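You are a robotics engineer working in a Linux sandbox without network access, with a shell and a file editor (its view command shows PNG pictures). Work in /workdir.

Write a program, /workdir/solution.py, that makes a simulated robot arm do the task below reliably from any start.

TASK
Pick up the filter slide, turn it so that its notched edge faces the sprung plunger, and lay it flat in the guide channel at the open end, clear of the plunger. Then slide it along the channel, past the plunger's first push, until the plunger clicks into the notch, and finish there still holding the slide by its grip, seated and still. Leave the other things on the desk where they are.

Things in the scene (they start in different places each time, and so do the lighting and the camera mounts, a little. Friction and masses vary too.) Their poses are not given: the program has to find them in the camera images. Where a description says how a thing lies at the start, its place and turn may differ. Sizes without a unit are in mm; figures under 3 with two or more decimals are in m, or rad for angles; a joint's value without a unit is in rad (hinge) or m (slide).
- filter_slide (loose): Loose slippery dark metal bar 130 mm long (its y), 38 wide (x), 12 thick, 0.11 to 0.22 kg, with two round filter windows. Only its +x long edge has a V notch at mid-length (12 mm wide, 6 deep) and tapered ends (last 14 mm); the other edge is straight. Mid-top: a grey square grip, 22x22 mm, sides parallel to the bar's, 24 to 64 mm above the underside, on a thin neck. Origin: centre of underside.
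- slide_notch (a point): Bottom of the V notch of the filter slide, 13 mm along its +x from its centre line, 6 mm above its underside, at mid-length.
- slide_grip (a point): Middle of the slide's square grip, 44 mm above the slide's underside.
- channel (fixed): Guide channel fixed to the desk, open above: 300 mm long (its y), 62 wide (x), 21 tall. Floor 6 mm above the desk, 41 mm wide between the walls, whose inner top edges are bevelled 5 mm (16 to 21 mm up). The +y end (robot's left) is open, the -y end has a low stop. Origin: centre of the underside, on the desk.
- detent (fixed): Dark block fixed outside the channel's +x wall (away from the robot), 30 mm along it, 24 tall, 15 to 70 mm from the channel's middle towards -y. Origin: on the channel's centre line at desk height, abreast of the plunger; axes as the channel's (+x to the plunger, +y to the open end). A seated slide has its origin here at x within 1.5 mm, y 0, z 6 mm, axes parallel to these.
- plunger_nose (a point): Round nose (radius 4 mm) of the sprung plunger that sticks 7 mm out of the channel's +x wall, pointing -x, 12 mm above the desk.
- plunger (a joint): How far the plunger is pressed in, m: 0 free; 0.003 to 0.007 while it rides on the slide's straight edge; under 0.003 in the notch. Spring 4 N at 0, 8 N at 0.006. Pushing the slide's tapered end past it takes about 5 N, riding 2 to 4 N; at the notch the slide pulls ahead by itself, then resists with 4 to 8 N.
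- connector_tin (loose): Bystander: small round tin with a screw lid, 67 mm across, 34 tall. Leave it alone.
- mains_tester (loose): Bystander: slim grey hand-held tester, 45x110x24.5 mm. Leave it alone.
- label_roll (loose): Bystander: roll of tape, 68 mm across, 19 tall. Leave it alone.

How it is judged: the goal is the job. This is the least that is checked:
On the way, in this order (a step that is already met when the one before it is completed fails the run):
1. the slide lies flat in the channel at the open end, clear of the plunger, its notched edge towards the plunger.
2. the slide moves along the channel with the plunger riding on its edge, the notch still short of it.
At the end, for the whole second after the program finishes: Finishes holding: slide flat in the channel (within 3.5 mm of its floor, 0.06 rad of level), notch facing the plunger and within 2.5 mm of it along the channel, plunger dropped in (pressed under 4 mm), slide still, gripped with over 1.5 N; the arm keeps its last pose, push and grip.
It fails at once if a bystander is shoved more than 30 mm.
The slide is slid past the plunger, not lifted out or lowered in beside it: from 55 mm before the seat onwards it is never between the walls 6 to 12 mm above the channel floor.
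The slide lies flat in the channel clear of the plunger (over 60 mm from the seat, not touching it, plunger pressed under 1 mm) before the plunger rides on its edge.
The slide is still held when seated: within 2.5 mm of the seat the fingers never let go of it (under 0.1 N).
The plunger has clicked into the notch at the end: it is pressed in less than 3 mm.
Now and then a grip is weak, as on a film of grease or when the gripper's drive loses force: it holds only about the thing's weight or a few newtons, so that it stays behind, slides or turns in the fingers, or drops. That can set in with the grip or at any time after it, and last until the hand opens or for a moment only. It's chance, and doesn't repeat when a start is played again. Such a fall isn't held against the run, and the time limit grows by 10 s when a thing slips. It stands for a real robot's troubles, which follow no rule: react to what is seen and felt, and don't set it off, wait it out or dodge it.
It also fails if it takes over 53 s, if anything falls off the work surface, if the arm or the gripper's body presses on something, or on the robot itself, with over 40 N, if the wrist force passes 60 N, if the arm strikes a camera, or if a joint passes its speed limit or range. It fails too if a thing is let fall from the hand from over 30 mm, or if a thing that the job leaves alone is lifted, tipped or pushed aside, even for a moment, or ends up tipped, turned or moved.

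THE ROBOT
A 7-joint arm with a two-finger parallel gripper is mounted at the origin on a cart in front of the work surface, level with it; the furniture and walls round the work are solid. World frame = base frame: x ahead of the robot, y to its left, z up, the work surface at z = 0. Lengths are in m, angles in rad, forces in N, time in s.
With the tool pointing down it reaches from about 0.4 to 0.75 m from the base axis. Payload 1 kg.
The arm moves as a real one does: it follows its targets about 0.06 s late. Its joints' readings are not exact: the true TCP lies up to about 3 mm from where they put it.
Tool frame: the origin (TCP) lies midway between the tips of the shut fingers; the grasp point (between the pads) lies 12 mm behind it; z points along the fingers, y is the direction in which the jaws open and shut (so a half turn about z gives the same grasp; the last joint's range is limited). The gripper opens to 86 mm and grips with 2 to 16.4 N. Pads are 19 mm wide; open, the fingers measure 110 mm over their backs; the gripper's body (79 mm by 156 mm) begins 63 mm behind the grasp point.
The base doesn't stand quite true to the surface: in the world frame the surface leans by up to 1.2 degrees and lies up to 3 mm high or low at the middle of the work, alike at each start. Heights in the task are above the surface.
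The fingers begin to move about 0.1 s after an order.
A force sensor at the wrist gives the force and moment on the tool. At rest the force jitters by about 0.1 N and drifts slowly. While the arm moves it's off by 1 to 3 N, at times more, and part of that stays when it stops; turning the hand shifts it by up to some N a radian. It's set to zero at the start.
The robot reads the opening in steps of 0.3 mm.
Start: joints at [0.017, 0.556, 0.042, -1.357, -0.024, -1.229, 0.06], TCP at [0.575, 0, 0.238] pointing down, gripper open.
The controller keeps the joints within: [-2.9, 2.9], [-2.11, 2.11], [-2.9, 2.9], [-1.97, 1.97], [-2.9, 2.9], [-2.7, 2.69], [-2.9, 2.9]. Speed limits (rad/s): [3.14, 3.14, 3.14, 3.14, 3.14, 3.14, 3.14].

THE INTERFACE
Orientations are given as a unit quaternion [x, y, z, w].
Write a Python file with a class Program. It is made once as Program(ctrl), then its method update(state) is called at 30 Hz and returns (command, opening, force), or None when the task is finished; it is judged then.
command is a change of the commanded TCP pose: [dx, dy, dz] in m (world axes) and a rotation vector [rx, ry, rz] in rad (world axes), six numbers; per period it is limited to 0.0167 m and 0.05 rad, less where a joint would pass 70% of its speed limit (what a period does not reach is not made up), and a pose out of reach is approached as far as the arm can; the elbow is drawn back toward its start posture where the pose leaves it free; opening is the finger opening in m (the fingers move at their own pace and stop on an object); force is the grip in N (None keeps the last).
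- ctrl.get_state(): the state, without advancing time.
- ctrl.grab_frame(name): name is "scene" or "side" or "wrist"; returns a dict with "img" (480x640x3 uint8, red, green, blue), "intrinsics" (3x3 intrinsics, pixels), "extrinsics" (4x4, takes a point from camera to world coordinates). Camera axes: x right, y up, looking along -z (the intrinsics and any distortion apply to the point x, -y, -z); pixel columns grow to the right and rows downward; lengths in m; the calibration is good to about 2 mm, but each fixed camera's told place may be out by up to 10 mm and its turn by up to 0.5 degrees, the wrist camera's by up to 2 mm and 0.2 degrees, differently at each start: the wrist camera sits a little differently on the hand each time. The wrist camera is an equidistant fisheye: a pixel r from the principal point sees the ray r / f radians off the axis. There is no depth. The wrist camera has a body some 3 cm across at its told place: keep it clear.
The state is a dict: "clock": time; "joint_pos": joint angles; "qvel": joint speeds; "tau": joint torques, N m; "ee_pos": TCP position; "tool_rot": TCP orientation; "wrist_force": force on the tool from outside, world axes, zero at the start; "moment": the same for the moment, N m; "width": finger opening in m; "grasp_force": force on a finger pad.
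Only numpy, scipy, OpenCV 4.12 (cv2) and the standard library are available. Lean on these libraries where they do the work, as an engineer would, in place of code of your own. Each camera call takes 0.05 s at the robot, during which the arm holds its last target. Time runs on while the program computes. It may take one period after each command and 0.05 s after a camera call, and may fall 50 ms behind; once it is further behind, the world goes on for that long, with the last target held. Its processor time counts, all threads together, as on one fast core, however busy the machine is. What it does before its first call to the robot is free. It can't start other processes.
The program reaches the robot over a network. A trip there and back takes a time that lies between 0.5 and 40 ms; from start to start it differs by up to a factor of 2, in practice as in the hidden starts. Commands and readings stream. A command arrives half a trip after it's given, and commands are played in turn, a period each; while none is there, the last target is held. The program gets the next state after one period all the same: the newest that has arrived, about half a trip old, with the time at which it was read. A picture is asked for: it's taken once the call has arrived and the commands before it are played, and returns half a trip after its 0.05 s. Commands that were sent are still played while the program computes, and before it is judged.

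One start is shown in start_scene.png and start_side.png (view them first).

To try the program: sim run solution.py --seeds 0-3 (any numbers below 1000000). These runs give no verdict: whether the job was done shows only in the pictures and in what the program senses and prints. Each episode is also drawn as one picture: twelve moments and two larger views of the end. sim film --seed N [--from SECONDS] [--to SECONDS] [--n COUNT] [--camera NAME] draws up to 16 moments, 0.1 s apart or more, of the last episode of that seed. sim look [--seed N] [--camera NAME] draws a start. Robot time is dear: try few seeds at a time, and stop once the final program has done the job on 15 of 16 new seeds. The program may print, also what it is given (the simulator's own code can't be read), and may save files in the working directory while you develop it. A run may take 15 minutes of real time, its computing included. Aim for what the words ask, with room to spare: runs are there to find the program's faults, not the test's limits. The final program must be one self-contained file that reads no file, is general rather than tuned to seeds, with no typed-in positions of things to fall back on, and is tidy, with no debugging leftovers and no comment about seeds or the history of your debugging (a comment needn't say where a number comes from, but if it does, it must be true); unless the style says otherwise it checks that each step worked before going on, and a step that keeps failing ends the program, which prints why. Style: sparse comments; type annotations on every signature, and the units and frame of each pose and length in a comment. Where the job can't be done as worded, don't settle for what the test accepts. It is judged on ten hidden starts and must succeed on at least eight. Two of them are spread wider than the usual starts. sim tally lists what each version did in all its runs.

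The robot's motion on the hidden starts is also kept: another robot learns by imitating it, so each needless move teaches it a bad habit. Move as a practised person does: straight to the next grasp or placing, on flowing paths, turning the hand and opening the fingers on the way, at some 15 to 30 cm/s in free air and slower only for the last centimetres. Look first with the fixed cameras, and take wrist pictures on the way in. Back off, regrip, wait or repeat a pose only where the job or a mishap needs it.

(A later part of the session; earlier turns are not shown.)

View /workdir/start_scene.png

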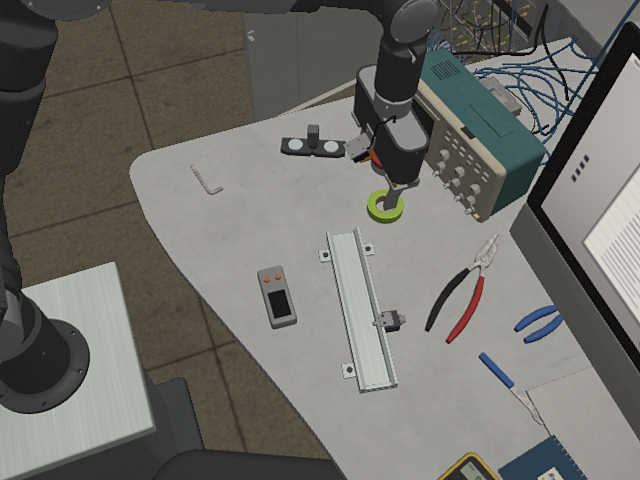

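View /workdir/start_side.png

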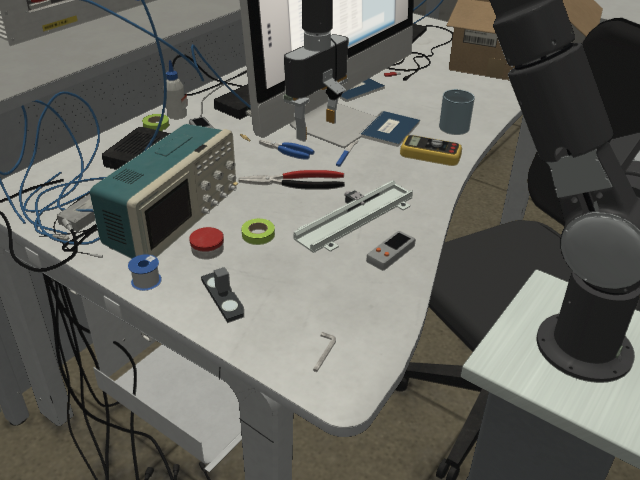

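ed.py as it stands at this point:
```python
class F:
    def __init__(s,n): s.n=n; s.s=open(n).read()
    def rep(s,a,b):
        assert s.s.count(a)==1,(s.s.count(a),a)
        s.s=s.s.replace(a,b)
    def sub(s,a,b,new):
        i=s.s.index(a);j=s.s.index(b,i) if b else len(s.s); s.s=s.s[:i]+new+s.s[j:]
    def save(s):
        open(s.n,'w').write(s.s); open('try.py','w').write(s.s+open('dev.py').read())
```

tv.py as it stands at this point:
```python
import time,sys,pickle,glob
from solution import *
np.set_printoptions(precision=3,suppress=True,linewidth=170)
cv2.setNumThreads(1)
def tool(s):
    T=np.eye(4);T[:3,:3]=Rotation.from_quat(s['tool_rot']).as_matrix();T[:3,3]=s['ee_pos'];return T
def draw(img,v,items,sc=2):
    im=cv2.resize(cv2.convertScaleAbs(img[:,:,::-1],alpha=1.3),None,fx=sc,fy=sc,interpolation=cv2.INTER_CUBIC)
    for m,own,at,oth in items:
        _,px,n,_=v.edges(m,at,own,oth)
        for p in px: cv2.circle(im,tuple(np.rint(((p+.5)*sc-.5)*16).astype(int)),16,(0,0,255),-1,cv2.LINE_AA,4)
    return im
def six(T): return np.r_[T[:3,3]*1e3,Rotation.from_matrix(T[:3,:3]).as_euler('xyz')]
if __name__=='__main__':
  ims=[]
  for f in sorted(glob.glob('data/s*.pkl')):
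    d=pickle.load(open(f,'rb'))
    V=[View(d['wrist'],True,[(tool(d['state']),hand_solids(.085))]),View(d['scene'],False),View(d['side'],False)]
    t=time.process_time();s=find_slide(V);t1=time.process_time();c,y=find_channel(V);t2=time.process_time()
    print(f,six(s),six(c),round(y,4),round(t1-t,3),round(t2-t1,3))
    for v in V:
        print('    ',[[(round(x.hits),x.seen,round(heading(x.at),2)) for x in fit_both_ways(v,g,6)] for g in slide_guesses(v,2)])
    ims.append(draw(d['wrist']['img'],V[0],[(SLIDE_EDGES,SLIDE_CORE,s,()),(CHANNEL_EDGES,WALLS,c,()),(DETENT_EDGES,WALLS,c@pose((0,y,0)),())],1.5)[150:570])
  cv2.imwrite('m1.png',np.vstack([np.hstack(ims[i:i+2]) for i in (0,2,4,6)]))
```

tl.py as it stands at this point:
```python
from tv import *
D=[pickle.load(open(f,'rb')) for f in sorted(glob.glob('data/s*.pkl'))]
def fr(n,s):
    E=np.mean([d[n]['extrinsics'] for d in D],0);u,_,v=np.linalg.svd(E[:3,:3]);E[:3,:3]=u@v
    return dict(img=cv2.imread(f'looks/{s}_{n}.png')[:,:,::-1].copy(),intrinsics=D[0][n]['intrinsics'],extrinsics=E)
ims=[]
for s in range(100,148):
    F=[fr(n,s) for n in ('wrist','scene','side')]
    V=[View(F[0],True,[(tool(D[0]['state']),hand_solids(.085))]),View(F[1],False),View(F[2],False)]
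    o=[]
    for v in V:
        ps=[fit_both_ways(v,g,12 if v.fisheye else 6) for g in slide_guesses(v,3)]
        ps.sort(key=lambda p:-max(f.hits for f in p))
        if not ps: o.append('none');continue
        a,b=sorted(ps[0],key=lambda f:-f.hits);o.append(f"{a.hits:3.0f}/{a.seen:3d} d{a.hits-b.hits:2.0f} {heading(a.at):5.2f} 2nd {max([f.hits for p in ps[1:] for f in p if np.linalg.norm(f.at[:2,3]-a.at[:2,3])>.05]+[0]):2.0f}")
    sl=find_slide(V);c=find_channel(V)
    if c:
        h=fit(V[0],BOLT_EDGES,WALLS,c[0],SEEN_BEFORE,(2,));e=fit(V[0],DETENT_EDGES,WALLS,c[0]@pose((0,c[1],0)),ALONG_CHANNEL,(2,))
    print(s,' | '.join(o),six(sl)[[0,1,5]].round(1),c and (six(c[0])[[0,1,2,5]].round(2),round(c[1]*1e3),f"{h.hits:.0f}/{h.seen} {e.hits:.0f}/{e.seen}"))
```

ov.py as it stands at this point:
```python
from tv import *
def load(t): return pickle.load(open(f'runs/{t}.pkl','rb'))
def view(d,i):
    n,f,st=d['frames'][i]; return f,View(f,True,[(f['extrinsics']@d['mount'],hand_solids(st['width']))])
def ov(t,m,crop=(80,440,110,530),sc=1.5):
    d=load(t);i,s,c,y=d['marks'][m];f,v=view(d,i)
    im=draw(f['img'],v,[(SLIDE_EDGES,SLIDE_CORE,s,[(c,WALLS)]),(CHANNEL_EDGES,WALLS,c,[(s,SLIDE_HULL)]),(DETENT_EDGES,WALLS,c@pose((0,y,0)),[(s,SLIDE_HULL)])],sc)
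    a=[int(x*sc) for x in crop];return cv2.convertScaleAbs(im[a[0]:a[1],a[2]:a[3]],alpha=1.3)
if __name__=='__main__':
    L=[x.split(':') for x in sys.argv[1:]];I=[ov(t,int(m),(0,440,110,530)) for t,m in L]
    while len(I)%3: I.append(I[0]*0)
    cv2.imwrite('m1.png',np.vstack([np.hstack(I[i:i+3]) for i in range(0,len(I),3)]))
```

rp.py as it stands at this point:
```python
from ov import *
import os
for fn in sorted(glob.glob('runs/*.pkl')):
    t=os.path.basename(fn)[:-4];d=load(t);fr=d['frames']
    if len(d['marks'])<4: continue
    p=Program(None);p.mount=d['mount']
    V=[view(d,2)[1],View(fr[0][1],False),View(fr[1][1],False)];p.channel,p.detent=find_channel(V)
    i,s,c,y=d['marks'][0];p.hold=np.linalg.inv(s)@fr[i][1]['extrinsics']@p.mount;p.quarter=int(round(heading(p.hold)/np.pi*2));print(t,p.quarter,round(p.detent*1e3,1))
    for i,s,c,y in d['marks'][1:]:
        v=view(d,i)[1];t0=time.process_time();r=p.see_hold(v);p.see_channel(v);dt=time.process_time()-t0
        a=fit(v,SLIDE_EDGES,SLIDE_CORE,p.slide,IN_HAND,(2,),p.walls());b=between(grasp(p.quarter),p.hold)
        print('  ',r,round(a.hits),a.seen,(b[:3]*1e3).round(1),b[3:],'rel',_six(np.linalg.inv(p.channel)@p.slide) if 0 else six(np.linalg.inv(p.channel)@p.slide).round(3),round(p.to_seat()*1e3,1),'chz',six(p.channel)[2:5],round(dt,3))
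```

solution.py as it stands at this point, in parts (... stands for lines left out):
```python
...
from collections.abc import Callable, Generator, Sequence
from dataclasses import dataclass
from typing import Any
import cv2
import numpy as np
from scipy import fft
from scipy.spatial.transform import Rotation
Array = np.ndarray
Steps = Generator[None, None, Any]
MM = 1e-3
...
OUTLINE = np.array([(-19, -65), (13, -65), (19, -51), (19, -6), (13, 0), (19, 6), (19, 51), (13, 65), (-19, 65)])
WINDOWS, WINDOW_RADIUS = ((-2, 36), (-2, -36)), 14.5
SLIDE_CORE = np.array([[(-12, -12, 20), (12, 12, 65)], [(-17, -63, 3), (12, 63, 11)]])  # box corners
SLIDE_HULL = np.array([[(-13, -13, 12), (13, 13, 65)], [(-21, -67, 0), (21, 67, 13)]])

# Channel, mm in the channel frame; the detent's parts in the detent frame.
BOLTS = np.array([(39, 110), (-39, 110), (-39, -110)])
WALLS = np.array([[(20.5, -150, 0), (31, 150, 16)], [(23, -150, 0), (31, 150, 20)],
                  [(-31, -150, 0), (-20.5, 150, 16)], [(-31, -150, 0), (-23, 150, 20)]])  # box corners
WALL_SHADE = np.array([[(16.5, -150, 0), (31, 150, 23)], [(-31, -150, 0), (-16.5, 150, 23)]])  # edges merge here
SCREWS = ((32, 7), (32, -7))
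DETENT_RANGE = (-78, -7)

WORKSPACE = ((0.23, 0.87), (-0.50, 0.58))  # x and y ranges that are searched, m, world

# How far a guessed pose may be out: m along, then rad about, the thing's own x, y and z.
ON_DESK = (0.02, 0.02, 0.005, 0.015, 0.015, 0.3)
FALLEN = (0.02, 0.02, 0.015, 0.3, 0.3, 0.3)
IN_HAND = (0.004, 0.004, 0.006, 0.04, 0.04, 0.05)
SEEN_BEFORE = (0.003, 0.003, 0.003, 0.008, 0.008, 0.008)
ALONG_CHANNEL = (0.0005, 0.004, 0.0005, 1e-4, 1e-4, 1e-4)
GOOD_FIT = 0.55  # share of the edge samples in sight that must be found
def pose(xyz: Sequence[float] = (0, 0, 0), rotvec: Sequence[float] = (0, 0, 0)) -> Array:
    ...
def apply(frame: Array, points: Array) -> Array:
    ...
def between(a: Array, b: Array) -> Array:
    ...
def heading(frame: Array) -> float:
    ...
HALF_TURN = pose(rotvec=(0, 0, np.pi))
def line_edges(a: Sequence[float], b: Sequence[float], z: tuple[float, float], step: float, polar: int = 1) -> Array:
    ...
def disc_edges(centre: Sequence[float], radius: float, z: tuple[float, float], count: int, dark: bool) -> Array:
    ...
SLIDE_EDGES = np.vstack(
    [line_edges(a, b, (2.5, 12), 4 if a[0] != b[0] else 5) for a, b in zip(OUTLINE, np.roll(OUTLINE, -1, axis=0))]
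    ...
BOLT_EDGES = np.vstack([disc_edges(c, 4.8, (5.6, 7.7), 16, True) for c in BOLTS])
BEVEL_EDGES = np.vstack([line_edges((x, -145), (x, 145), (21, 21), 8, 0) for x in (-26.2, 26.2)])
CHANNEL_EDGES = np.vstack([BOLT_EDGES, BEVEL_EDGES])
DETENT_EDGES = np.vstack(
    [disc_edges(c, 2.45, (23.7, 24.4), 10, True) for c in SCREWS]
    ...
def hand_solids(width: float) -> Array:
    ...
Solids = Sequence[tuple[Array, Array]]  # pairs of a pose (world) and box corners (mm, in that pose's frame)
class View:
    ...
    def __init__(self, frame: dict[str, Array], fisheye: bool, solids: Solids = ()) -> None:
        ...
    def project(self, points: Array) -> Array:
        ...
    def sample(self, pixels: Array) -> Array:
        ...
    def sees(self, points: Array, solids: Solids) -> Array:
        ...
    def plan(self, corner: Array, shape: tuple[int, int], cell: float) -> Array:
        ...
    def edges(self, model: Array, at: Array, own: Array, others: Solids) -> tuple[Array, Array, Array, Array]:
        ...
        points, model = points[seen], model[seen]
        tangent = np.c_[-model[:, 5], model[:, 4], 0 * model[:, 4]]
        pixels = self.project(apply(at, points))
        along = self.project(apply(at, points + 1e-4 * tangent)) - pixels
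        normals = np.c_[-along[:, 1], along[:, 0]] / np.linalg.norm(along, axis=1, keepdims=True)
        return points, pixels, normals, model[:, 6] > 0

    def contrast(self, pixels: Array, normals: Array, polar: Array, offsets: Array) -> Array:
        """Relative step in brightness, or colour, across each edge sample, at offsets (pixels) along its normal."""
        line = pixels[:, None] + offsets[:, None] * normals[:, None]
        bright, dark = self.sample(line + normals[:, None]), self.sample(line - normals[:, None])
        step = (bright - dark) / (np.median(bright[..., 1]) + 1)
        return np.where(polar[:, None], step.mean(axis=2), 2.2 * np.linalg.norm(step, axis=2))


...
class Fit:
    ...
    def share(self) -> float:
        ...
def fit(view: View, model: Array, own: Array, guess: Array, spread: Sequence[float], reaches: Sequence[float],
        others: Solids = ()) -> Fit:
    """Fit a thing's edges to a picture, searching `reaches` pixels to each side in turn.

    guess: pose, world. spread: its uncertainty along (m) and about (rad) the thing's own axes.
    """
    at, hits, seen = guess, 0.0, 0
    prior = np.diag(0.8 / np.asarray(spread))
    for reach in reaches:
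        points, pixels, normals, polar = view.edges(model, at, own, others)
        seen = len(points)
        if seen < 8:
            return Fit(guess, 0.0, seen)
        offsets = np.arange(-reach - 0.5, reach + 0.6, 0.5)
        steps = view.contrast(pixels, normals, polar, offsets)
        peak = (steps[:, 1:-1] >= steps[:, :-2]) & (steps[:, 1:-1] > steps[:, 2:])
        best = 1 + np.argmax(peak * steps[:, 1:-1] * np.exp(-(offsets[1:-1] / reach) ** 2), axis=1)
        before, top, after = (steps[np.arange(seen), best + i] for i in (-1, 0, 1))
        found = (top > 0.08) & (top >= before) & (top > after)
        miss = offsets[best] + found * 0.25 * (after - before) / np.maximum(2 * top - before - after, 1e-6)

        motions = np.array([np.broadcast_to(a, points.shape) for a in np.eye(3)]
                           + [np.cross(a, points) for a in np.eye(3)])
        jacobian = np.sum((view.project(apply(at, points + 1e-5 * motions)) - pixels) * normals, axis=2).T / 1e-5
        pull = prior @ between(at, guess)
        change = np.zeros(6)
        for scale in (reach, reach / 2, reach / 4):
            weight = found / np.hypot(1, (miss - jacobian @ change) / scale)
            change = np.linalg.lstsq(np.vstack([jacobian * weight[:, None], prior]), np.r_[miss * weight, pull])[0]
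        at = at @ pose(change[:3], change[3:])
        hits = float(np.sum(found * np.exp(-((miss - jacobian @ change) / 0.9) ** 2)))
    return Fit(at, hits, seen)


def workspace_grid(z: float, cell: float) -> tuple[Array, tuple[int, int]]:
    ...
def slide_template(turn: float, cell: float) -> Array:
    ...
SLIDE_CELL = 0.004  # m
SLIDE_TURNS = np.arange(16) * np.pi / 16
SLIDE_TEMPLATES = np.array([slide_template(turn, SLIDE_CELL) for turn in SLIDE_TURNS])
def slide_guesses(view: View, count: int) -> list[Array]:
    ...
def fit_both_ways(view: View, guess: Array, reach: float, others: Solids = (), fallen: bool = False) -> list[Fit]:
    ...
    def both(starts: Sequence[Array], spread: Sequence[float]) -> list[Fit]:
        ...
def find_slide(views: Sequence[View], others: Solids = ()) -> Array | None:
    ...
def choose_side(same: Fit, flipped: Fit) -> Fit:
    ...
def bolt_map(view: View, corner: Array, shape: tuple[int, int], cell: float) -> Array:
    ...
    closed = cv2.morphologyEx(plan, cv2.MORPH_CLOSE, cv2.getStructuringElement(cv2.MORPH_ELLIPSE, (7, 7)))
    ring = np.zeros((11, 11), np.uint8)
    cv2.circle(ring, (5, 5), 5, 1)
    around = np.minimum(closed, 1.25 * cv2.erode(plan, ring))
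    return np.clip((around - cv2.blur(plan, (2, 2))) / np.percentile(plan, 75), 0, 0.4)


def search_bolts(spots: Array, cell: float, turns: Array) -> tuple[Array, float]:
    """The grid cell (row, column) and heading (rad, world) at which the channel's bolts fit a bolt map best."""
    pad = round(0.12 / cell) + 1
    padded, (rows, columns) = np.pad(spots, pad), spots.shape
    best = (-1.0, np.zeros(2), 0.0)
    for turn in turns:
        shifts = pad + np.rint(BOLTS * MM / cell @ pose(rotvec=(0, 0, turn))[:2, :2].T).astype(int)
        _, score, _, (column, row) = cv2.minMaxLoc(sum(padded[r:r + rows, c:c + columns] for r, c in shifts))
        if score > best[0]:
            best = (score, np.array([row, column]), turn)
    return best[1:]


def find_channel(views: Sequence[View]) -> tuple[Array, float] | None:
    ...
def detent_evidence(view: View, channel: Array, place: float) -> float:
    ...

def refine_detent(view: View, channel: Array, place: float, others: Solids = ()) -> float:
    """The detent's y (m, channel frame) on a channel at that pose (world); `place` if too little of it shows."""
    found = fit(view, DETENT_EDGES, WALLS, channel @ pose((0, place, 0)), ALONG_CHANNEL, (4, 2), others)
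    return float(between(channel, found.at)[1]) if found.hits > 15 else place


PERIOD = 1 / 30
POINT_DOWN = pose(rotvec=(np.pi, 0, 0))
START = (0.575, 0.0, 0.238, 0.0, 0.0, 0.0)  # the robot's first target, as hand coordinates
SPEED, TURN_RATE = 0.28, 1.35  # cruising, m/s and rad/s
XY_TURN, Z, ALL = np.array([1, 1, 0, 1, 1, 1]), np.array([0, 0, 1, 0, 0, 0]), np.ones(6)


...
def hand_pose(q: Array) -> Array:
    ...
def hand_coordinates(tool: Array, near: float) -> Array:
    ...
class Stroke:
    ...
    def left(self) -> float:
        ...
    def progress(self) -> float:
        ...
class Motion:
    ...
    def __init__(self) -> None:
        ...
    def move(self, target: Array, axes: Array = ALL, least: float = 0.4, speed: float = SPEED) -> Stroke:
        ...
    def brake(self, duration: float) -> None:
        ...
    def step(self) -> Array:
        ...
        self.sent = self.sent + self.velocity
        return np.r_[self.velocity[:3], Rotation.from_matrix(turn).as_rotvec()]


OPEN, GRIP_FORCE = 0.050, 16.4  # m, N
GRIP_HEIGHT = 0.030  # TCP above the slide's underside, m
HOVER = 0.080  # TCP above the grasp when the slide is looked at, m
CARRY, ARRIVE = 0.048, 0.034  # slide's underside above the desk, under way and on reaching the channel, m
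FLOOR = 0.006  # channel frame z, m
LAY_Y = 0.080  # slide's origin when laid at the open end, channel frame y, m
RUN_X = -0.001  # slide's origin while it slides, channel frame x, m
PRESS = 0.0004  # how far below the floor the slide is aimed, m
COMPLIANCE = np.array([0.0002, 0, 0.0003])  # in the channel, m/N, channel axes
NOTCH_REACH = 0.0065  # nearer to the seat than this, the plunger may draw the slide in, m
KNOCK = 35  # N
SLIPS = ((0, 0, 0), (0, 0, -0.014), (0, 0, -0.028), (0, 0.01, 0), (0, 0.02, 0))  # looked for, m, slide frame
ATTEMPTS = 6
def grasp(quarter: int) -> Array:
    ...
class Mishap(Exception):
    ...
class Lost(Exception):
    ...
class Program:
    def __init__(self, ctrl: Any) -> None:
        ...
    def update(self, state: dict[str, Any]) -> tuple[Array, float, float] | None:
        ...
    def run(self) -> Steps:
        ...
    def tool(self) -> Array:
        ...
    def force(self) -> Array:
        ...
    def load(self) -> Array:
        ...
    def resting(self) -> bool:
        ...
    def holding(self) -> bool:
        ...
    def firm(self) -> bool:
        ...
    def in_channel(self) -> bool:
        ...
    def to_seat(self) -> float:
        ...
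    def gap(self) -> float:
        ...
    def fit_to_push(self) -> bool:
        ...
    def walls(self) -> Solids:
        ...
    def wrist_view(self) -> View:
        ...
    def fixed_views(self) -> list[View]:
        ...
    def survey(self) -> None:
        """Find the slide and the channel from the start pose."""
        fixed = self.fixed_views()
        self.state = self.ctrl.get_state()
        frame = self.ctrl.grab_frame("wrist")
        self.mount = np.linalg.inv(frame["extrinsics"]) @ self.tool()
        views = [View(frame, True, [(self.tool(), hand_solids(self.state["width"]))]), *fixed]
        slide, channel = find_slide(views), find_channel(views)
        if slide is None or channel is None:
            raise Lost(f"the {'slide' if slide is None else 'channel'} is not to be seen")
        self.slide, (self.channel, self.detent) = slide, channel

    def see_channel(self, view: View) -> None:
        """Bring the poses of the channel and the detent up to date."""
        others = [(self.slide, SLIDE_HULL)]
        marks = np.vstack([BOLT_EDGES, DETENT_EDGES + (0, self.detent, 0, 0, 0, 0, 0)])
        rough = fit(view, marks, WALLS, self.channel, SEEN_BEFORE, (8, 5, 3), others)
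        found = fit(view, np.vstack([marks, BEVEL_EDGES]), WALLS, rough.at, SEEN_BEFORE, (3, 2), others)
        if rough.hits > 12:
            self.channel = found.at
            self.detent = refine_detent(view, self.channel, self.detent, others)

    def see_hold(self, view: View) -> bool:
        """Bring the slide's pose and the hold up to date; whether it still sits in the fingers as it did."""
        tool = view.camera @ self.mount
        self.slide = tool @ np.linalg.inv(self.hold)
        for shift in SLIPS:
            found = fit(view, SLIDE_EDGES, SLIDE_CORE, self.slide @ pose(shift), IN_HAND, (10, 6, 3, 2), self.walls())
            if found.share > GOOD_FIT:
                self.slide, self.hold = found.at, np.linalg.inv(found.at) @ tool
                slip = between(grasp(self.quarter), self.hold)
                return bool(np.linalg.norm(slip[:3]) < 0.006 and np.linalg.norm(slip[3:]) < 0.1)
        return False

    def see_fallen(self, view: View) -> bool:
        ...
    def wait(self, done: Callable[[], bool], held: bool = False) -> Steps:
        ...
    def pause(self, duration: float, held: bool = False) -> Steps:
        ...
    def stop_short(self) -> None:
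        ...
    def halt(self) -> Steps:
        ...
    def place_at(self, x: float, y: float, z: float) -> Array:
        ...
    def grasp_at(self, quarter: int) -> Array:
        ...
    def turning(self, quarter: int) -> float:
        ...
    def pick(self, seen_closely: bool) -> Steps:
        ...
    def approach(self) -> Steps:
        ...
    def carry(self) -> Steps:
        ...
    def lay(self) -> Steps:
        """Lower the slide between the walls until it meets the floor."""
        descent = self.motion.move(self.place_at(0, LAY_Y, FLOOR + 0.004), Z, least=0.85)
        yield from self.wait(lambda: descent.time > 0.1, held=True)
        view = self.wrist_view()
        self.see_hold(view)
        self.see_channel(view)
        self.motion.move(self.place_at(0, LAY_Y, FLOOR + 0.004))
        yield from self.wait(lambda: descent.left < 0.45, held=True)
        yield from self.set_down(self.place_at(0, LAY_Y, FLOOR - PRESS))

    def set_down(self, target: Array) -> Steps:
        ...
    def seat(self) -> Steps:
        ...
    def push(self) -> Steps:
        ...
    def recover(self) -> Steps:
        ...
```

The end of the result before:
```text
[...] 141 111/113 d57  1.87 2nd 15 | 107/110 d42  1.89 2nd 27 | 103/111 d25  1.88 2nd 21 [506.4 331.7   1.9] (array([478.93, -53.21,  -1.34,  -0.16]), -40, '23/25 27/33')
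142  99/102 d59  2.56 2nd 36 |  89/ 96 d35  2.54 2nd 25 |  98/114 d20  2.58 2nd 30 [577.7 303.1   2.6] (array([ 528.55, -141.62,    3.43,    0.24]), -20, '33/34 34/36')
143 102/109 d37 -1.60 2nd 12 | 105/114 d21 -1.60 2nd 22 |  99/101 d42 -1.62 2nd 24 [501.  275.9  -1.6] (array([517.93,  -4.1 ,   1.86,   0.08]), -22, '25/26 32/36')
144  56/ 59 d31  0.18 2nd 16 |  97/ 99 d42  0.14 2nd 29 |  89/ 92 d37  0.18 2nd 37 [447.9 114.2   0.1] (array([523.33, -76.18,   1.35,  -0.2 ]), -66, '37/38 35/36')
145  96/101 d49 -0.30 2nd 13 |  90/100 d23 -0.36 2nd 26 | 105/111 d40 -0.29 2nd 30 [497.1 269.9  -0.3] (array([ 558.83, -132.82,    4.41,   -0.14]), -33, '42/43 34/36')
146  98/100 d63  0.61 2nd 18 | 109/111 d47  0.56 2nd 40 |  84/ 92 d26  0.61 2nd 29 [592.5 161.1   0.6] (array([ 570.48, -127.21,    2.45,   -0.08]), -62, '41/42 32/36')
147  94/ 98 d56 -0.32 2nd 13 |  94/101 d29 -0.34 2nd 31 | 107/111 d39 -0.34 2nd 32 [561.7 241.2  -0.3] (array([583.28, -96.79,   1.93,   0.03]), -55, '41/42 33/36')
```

```bash
cd /workdir; cat > t101.py <<'E'
exec(open('tl.py').read().split("ims=[]")[0])
ims=[]
for s in (101,141):
    F=[fr(n,s) for n in ('wrist','scene','side')]
    V=[View(F[0],True,[(tool(D[0]['state']),hand_solids(.085))]),View(F[1],False),View(F[2],False)]
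    c,y=find_channel(V);corner,shape=workspace_grid(.007,.002)
    m=[bolt_map(v,corner,shape,.002) for v in V]
    print(six(c),y,[search_bolts(cv2.blur(x,(3,3)),.002,np.arange(-1,1,.02)) for x in m])
    ims.append(np.hstack([draw(F[0]['img'],V[0],[(CHANNEL_EDGES,WALLS,c,()),(DETENT_EDGES,WALLS,c@pose((0,y,0)),())],1.5),cv2.resize((np.dstack(m)[::-1,::-1]*630).astype(np.uint8),(1215,720))]))
cv2.imwrite('m1.png',np.vstack(ims))
E
python3 t101.py
```

View /workdir/m1.png

```text
[574.628 -95.484  -2.479   0.004  -0.003   0.066] -0.019557919793479095 [(array([175, 187]), np.float64(0.040000000000000924)), (array([172, 202]), np.float64(0.06000000000000094)), (array([ 26, 372]), np.float64(-0.11999999999999922))]
[478.934 -53.212  -1.341  -0.001  -0.008  -0.156] -0.039793973994118506 [(array([125, 223]), np.float64(-0.13999999999999924)), (array([134, 230]), np.float64(-0.13999999999999924)), (array([122, 219]), np.float64(-0.13999999999999924))]
```

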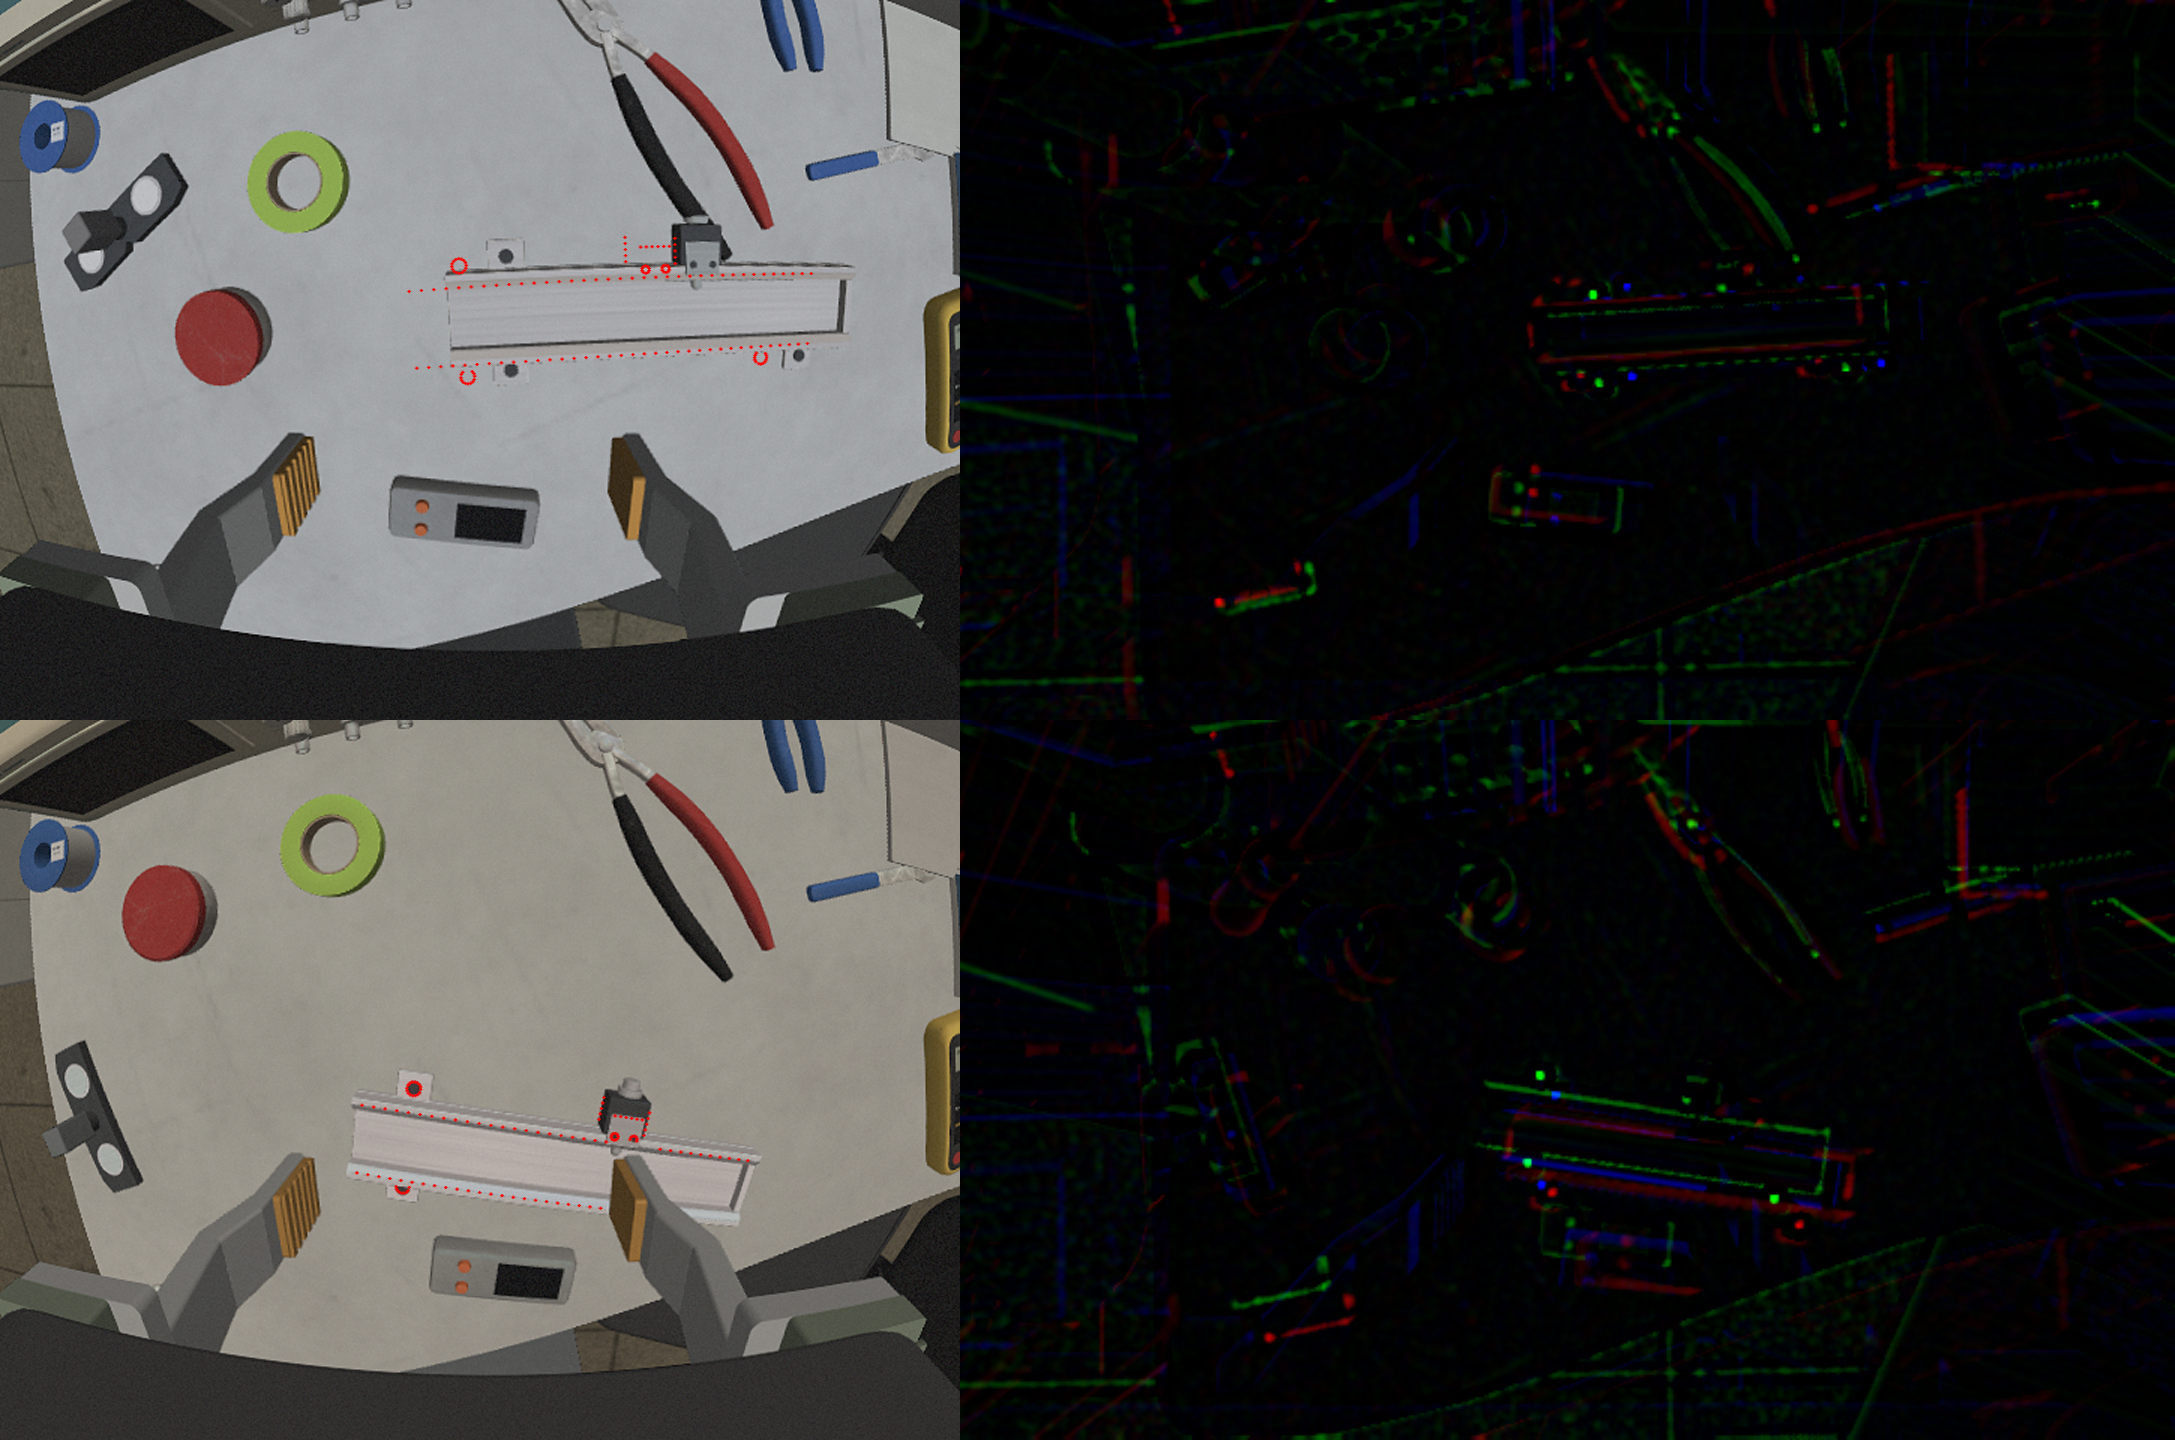

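```bash
cd /workdir; python3 - <<'E'
from ed import F
f=F('solution.py')
f.sub("def search_bolts","PERIOD = 1 / 30",'''def search_bolts(spots: Array, cell: float, turns: Array, cells: Array) -> tuple[Array, float]:
    """The grid cell and heading (rad, world) at which the channel's bolts best fit a bolt map of `cell` m.

    cells: the first and the last (row, column) to try.
    """
    pad = round(0.2 / cell)
    padded, (rows, columns) = np.pad(spots, pad), cells[1] - cells[0] + 1
    best = (-1.0, cells[0], 0.0)
    for turn in turns:
        starts = pad + cells[0] + np.rint(BOLTS * MM / cell @ pose(rotvec=(0, 0, turn))[:2, :2].T).astype(int)
        _, score, _, (column, row) = cv2.minMaxLoc(sum(padded[r:r + rows, c:c + columns] for r, c in starts))
        if score > best[0]:
            best = (score, cells[0] + (row, column), turn)
    return best[1:]


def shift_evidence(view: View, model: Array, channel: Array, shifts: Array, others: Solids = ()) -> Array:
    """Contrast along edges of the channel (pose, world), were they moved by each of `shifts` (m, its frame)."""
    points, _, normals, polar = view.edges(model, channel, WALLS, others)
    if not len(points):
        return np.zeros(len(shifts))
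    pixels = view.project(apply(channel, points + shifts[:, None]))
    return np.minimum(view.contrast(pixels.swapaxes(0, 1), normals, polar), 0.25).sum(axis=0)


def track_channel(view: View, channel: Array, place: float, others: Solids = ()) -> tuple[Array, float]:
    """The channel's pose (world) and the detent's y (m, channel frame), bettered as far as the picture allows."""
    marks = np.vstack([BOLT_EDGES, DETENT_EDGES + (0, place, 0, 0, 0, 0, 0)])
    rough = fit(view, marks, WALLS, channel, SEEN_BEFORE, (8, 5, 3), others)
    if rough.share < GOOD_FIT:
        shifts = np.mgrid[-27:28:1.5, -27:28:1.5, 0:1].reshape(3, -1).T * MM
        shifted = channel @ pose(shifts[shift_evidence(view, marks, channel, shifts, others).argmax()])
        rough = max(rough, fit(view, marks, WALLS, shifted, SEEN_BEFORE, (5, 3, 2), others), key=lambda f: f.hits)
    if rough.share < 0.4:
        return channel, place
    channel = fit(view, np.vstack([marks, BEVEL_EDGES]), WALLS, rough.at, SEEN_BEFORE, (3, 2), others).at
    detent = fit(view, DETENT_EDGES, WALLS, channel @ pose((0, place, 0)), ALONG_CHANNEL, (4, 2), others)
    return channel, float(between(channel, detent.at)[1]) if detent.hits > 15 else place


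def find_channel(wrist: View, scene: View, side: View) -> tuple[Array, float] | None:
    """The channel's pose (world) and the detent's y (m, channel frame)."""
    cell = 0.002  # m
    corner, shape = workspace_grid(0.010, cell)
    maps = [bolt_map(view, corner, shape, cell) for view in (wrist, scene, side)]
    agreed = sum(cv2.dilate(spots, np.ones((size, size))) for spots, size in zip(maps, (7, 13, 13)))
    centre, turn = search_bolts(agreed, cell, np.arange(-1.3, 1.3, 0.05), np.array([(0, 0), shape]))

    fits = []
    for view, spots in zip((wrist, scene), maps):
        own_centre, own_turn = search_bolts(cv2.blur(spots, (3, 3)), cell, turn + np.arange(-0.12, 0.12, 0.01),
                                            np.array([centre - 18, centre + 18]))
        guess = pose(corner + np.r_[own_centre * cell, -0.007], (0, 0, own_turn))
        rough = fit(view, BOLT_EDGES, WALLS, guess, ON_DESK, (4, 3))
        if rough.hits > 21:
            fits.append((view, fit(view, CHANNEL_EDGES, WALLS, rough.at, ON_DESK, (2, 2)).at))
    if not fits:
        return None
    middle = DETENT_EDGES + (0, DETENT_MIDDLE, 0, 0, 0, 0, 0)
    shifts = np.outer(np.arange(-36, 37) * MM, (0, 1, 0))
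    place = DETENT_MIDDLE + shifts[np.argmax(sum(shift_evidence(view, middle, at, shifts) for view, at in fits)), 1]
    return track_channel(wrist, fits[0][1], place)


''')
f.rep("DETENT_RANGE = (-78, -7)","DETENT_MIDDLE = -0.0425  # middle of the detent's range, y, m, channel frame")
f.sub("    def contrast(","        step = (bright",'''    def contrast(self, pixels: Array, normals: Array, polar: Array) -> Array:
        """Relative step in brightness, or colour, along each sample's normal, at that sample's row of pixels."""
        bright, dark = self.sample(pixels + normals[:, None]), self.sample(pixels - normals[:, None])
''')
f.rep("view.contrast(pixels, normals, polar, offsets)","view.contrast(pixels[:, None] + offsets[:, None] * normals[:, None], normals, polar)")
f.rep("find_channel(views)","find_channel(*views)")
f.sub("        others = [(self.slide, SLIDE_HULL)]","    def see_hold","""        self.channel, self.detent = track_channel(view, self.channel, self.detent, [(self.slide, SLIDE_HULL)])

""")
f.rep("""        self.motion.move(self.place_at(0, LAY_Y, FLOOR + 0.004))
""","""        target = self.place_at(0, LAY_Y, FLOOR + 0.004)
        if np.linalg.norm(target[:2] - self.motion.goal[:2]) > 0.006:
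            self.motion.brake(0.1)
            aligning = self.motion.move(self.place_at(0, LAY_Y, ARRIVE), least=0.5)
            yield from self.wait(lambda: aligning.left < 0.2, held=True)
            descent = self.motion.move(target, least=0.85)
        else:
            self.motion.move(target)
""")
f.rep("CARRY, ARRIVE = 0.048","CARRY, ARRIVE = 0.050")
f.save()
E
sed -i 's/find_channel(V)/find_channel(*V)/' tv.py tl.py rp.py; python3 tv.py | grep data; python3 tl.py | sed 's/^\([0-9]*\).*(array/\1 /' | paste - - ; python3 rp.py 2>&1| awk 'NR<40'
cat > trl.py <<'E'
from ov import *
import os
rng=np.random.default_rng(0)
for fn in sorted(glob.glob('runs/*.pkl')):
    t=os.path.basename(fn)[:-4];d=load(t)
    if len(d['marks'])<4: continue
    i,s,c,y=d['marks'][1];v=view(d,i)[1];o=[]
    for k in range(4):
        g=c@pose(np.r_[rng.uniform(-.018,.018,2),rng.uniform(-.005,.005)],(0,0,rng.uniform(-.012,.012)));t0=time.process_time()
        a,b=track_channel(v,g,y+rng.uniform(-.001,.001),[(s,SLIDE_HULL)]);o.append((between(c@pose((0,.08,0)),a@pose((0,.08,0)))[:3]*1e3).round(1))
    print(t,*o,round(time.process_time()-t0,3))
E
python3 trl.py
```

```text
data/s0_18231.pkl [542.774 310.119   4.414  -0.026  -0.01   -3.057] [ 560.462 -132.33     3.497    0.009   -0.005   -0.237] -0.0196 0.079 0.074
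data/s1_3061.pkl [424.496 144.978   2.823   0.006  -0.003   0.487] [ 518.403 -186.709    3.566    0.003   -0.01    -0.2  ] -0.0298 0.095 0.088
data/s2_8219.pkl [557.624 286.398   4.975   0.003  -0.001   2.771] [510.66  -72.445   3.441   0.003   0.      0.046] -0.0465 0.072 0.062
data/s3_3262.pkl [532.102 273.845   3.018  -0.002  -0.017   1.838] [552.742 -83.368   3.211   0.008  -0.006   0.229] -0.0465 0.061 0.064
data/s4_37018.pkl [562.108 335.301   1.607   0.001  -0.005  -1.348] [ 579.935 -115.174    1.018    0.002   -0.005   -0.203] -0.0495 0.08 0.074
data/s5_1562.pkl [553.031 164.182   2.048   0.001  -0.01   -2.111] [572.482 -95.172   1.207   0.      0.005  -0.104] -0.0495 0.073 0.077
data/s6_73035.pkl [470.903 168.577   6.852  -0.002  -0.002   2.213] [ 555.057 -127.481    4.143    0.004   -0.007   -0.057] -0.0354 0.075 0.08
data/s7_43368.pkl [527.398 225.938   3.158  -0.001  -0.011   1.75 ] [ 488.205 -119.765    3.129   -0.001   -0.005   -0.13 ] -0.0224 0.076 0.078
100 ([ 572.68, -109.65,    3.39,   -0.23]), -38, '45/46 34/36')	101 ([574.19, -96.14,  -0.96,   0.07]), -20, '3/42 0/36')
102 ([ 478.58, -196.9 ,    1.64,   -0.09]), -45, '33/34 32/36')	103 ([ 444.03, -192.68,    3.89,    0.18]), -65, '28/29 32/36')
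104 ([ 573.66, -102.82,    4.21,   -0.18]), -29, '45/46 34/36')	105 ([563.08, -83.69,   4.33,   0.01]), -59, '38/39 34/36')
106 ([ 583.41, -148.23,    3.81,   -0.02]), -63, '42/43 33/36')	107 ([ 563.68, -118.01,    3.14,    0.12]), -66, '38/39 32/36')
108 ([ 574.16, -106.88,    3.11,   -0.07]), -66, '41/42 33/36')	109 ([557.38, -94.83,   3.8 ,  -0.08]), -60, '38/39 34/36')
110 ([ 579.36, -115.45,    5.22,    0.01]), -22, '41/42 32/36')	111 ([ 504.01, -145.  ,    2.98,    0.09]), -64, '33/34 33/36')
112 ([ 505.87, -209.14,    2.19,   -0.23]), -44, '31/32 33/36')	113 ([ 472.42, -148.68,    3.51,    0.06]), -16, '31/32 33/36')
114 ([ 567.63, -141.3 ,    2.48,    0.11]), -35, '38/39 33/36')	115 ([ 567.75, -108.71,    1.47,    0.16]), -64, '38/39 34/36')
116 ([ 480.06, -149.16,    2.36,    0.23]), -37, '31/32 33/36')	117 ([ 577.66, -140.67,    1.79,   -0.07]), -54, '42/43 33/36')
118 ([579.32, -85.15,   2.47,  -0.14]), -69, '45/46 34/36')	119 ([ 579.05, -100.85,    6.59,   -0.18]), -68, '41/43 31/36')
120 ([ 575.81, -146.41,    2.13,    0.08]), -39, '41/42 31/36')	121 ([ 563.73, -131.76,    4.01,    0.05]), -27, '38/39 34/36')
122 ([ 572.92, -139.23,    1.97,   -0.14]), -43, '45/46 32/36')	123 ([ 565.29, -147.41,    4.09,   -0.15]), -26, '42/43 33/36')
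124 ([ 489.88, -201.75,    2.14,    0.13]), -19, '23/24 33/36')	125 ([ 574.81, -117.31,    2.92,   -0.16]), -28, '45/46 34/36')
126 ([ 492.83, -200.84,    2.94,    0.25]), -65, '23/24 32/36')	127 ([519.39, -22.3 ,   2.49,   0.21]), -38, '35/36 32/36')
128 ([ 565.13, -119.23,    3.73,   -0.05]), -38, '41/42 34/36')	129 ([ 545.82, -134.1 ,    2.89,    0.2 ]), -26, '34/35 34/36')
130 ([ 524.54, -115.56,    2.29,   -0.04]), -45, '37/38 33/36')	131 ([479.44, -96.23,   1.58,  -0.17]), -17, '24/25 34/36')
132 ([ 526.  , -193.28,    2.07,    0.2 ]), -37, '26/27 33/36')	133 ([ 584.71, -115.35,    4.9 ,    0.04]), -57, '41/42 31/36')
134 ([ 583.05, -114.78,    2.44,    0.14]), -27, '41/42 30/36')	135 ([ 556.69, -130.93,    2.06,    0.25]), -60, '37/38 34/36')
136 ([ 543.67, -179.05,    1.87,   -0.06]), -43, '38/39 33/36')	137 ([ 578.  , -132.89,    3.79,    0.07]), -44, '41/42 32/36')
138 ([ 499.55, -121.82,    3.33,    0.22]), -38, '31/32 33/36')	139 ([507.41, -70.33,   4.37,  -0.21]), -66, '28/29 34/36')
140 ([ 564.18, -107.44,    1.56,   -0.13]), -40, '40/42 33/36')	141 ([480.07, -53.75,   1.47,  -0.16]), -39, '24/25 30/34')
142 ([ 528.35, -141.63,    2.97,    0.24]), -20, '34/35 34/36')	143 ([518.35,  -4.45,   2.83,   0.08]), -22, '25/26 33/36')
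144 ([523.25, -76.14,   1.09,  -0.2 ]), -66, '37/38 35/36')	145 ([ 559.04, -132.79,    5.08,   -0.14]), -33, '42/43 34/36')
146 ([ 570.71, -127.1 ,    3.31,   -0.08]), -62, '41/42 32/36')	147 ([583.35, -96.79,   2.04,   0.03]), -55, '41/42 33/36')
425_145 0 -29.8
   True 78 90 [ 0.6  1.2 -0.2] [ 0.004 -0.012  0.001] rel [ 0.071 75.21  38.41  -0.007 -0.004 -0.003] 105.0 chz [ 1.605  0.003 -0.002] 0.026
   True 49 50 [ 0.7  1.1 -0.5] [-0.001 -0.006  0.   ] rel [ 0.259 79.434  5.423 -0.     0.007 -0.001] 109.4 chz [ 1.754  0.003 -0.001] 0.024
   True 44 45 [0.5 1.1 0.2] [-0.    -0.014  0.001] rel [-1.18  47.953  5.479 -0.002 -0.    -0.002] 77.9 chz [1.543 0.004 0.003] 0.03
   True 44 45 [-0.   1.1 -0.7] [ 0.001 -0.001 -0.001] rel [-0.588 50.624  5.517 -0.002 -0.003  0.001] 80.7 chz [1.497 0.004 0.002] 0.029
   True 44 45 [-0.   1.1 -0.7] [ 0.001  0.001 -0.001] rel [ -1.434 -30.727   5.551  -0.001   0.001   0.001] -0.7 chz [1.164 0.002 0.002] 0.029
   True 44 45 [-0.   1.1 -0.7] [ 0.001  0.001 -0.   ] rel [ -1.28  -30.564   5.433  -0.001   0.002   0.001] -0.5 chz [1.273 0.002 0.003] 0.028
471_169 -1 -35.4
   True 67 69 [0.5 0.7 0.9] [-0.001  0.003 -0.   ] rel [ -0.972 138.792  43.596   0.004   0.008   0.023] 174.2 chz [ 3.763  0.005 -0.006] 0.026
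   True 66 69 [0.6 0.7 0.8] [-0.002  0.001 -0.001] rel [-0.27  78.854 51.06  -0.003 -0.009 -0.006] 114.3 chz [ 3.388  0.007 -0.005] 0.03
   True 42 43 [0.6 0.8 0.8] [ 0.005  0.001 -0.002] rel [ 0.043 79.469  6.621 -0.001  0.005 -0.003] 114.9 chz [ 3.214  0.01  -0.004] 0.024
   True 41 42 [0.6 0.8 0.8] [ 0.006  0.001 -0.001] rel [ -0.771 -35.716   5.623  -0.004   0.005   0.005] -0.4 chz [ 3.893  0.013 -0.   ] 0.023
   True 41 42 [0.6 0.6 0.7] [-0.003 -0.001 -0.   ] rel [ -0.595 -35.615   5.464  -0.006  -0.006   0.003] -0.4 chz [3.844 0.014 0.002] 0.025
471_216 1 -48.5
   True 68 70 [0.4 1.9 1.3] [-0.007  0.004  0.003] rel [ 0.126 79.221 52.886 -0.009  0.002 -0.021] 127.8 chz [ 3.413  0.005 -0.001] 0.026
   True 45 46 [0.4 1.9 1.3] [-0.006  0.003  0.003] rel [ 0.777 79.936  6.2   -0.003  0.005  0.003] 128.5 chz [ 3.34   0.006 -0.001] 0.023
   True 38 39 [0.1 2.  1.6] [-0.001 -0.004  0.007] rel [ -1.234 -48.36    8.149   0.008   0.016  -0.002] 0.2 chz [ 2.279  0.004 -0.   ] 0.027
   True 39 40 [0.2 1.9 1.5] [-0.008  0.     0.005] rel [ -0.996 -47.979   8.147   0.002   0.022  -0.002] 0.6 chz [2.221 0.005 0.   ] 0.025
515_251 1 -62.7
   True 67 70 [ 0.7  2.7 -0.5] [-0.003  0.005  0.003] rel [ 1.728 81.474 51.468 -0.004 -0.002 -0.03 ] 144.2 chz [ 1.333  0.002 -0.003] 0.022
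   True 41 42 [ 0.7  2.7 -0.6] [0.002 0.006 0.003] rel [-0.588 80.058  5.67   0.    -0.002  0.001] 142.8 chz [ 1.229  0.002 -0.   ] 0.02
   True 41 42 [ 0.7  2.7 -0.6] [-0.003  0.002  0.002] rel [ -1.144 -62.844   6.708   0.001  -0.011  -0.001] -0.1 chz [-0.059  0.002  0.003] 0.024
   True 42 43 [ 0.7  2.7 -0.6] [-0.001  0.003  0.003] rel [  0.217 -62.467   6.905  -0.     -0.018   0.001] 0.3 chz [-0.05   0.001  0.006] 0.023
527_226 -1 -22.5
   True 69 71 [-0.3  1.8 -0.5] [-0.007 -0.006  0.002] rel [ 4.173 84.873 54.695 -0.001 -0.022  0.018] 107.3 chz [2.283 0.004 0.004] 0.024
   True 42 43 [-0.2  1.9 -0.6] [-0.     0.002  0.001] rel [-0.685 79.554  5.962  0.003 -0.003 -0.01 ] 102.0 chz [2.262 0.007 0.004] 0.025
   True 44 45 [1.1 1.9 0.9] [-0.004  0.009  0.002] rel [ -0.772 -21.928   7.598   0.004  -0.024  -0.012] 0.4 chz [3.055 0.006 0.01 ] 0.024
   True 42 43 [1.  1.7 1.1] [-0.006  0.004  0.005] rel [ -0.978 -21.461   7.44   -0.002  -0.029  -0.008] 0.8 chz [3.111 0.007 0.012] 0.026
543_310 1 -19.6
   True 66 68 [-0.1  0.7  0. ] [-0.001 -0.014  0.001] rel [-49.696 227.738  45.957   0.162   0.004  -1.285] 247.4 chz [ 3.478 -0.004  0.001] 0.02
   True 66 68 [-0.2  0.6  0.2] [-0.005 -0.015  0.004] rel [-0.025 78.707 54.427  0.009 -0.004 -0.023] 98.3 chz [ 3.887 -0.003  0.001] 0.02
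   True 39 39 [-0.2  0.8 -0. ] [ 0.003 -0.015  0.003] rel [-0.098 79.842  5.771  0.008 -0.008 -0.001] 99.5 chz [ 3.577 -0.003  0.002] 0.02
   True 39 39 [-0.2  1.  -0. ] [ 0.007 -0.013  0.002] rel [ -1.141 -20.442   5.507   0.002  -0.013  -0.001] -0.7 chz [2.946 0.002 0.004] 0.023
   True 38 38 [-0.2  0.8 -0. ] [ 0.001 -0.013  0.002] rel [ -0.661 -19.771   5.991   0.     -0.008  -0.   ] 0.1 chz [2.739 0.003 0.005] 0.025
553_164 1 -49.5
   True 57 68 [ 1.4  0.7 -3.5] [ 0.008 -0.033  0.005] rel [-44.571 252.786  36.48    0.03   -0.008  -1.996] 302.3 chz [2.49  0.    0.001] 0.022
   True 56 69 [0.4 0.7 0.2] [-0.01  -0.005  0.   ] rel [ 5.346 76.651 42.761  0.006  0.003 -0.018] 126.1 chz [2.099 0.002 0.   ] 0.021
   True 39 40 [ 0.3  0.7 -0.3] [-0.005 -0.005  0.002] rel [-1.374 79.838  5.54   0.004 -0.     0.002] 129.3 chz [2.415 0.002 0.001] 0.021
   True 39 40 [ 0.3  0.8 -0.4] [-0.    -0.004  0.003] rel [ -1.231 -49.907   5.856   0.002  -0.008  -0.   ] -0.4 chz [1.109 0.004 0.003] 0.021
425_145 [ 0.2 -0.2  1. ] [ 0.3 -0.3  1.4] [ 0.2 -0.1  0.8] [-0.1  0.1 -0.3] 0.053
471_169 [ 0.5  1.  -1.2] [ 0.5  1.  -1.1] [ 0.5  1.  -1.2] [ 0.5  1.  -1.1] 0.029
471_216 [-0.1 -0.  -0.2] [-0.1 -0.  -0.2] [-0.1 -0.  -0.2] [-0.1 -0.  -0.1] 0.031
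515_251 [-0.   0.  -0.1] [-0. -0.  0.] [0. 0. 0.] [ 0.  -0.   0.2] 0.024
527_226 [ 0.4 -0.1  0.4] [ 0.4 -0.5  1.1] [ 0.5 -0.9  1.7] [ 0.4 -0.7  1.3] 0.03
543_310 [-0.3  1.8 -0.3] [-0.3  1.7 -0.1] [-0.3  1.7 -0.1] [-0.3  1.8 -0.4] 0.022
553_164 [0.3 1.5 0.8] [0.3 1.5 0.8] [0.3 1.5 0.8] [0.3 1.5 0.8] 0.023
558_286 [-0.   0.1 -0.2] [ 0.1 -0.4  0.8] [-0.1  0.3 -0.5] [-0.1  0.5 -1. ] 0.033
562_335 [-0.  0. -0.] [ 0. -0.  0.] [-0.   0.  -0.1] [ 0.  -0.   0.1] 0.023
564_129 [ 0.1 -0.4  0.6] [ 0.1 -0.2  0.3] [ 0.1 -0.7  1.3] [ 0.1 -0.2  0.3] 0.036
```

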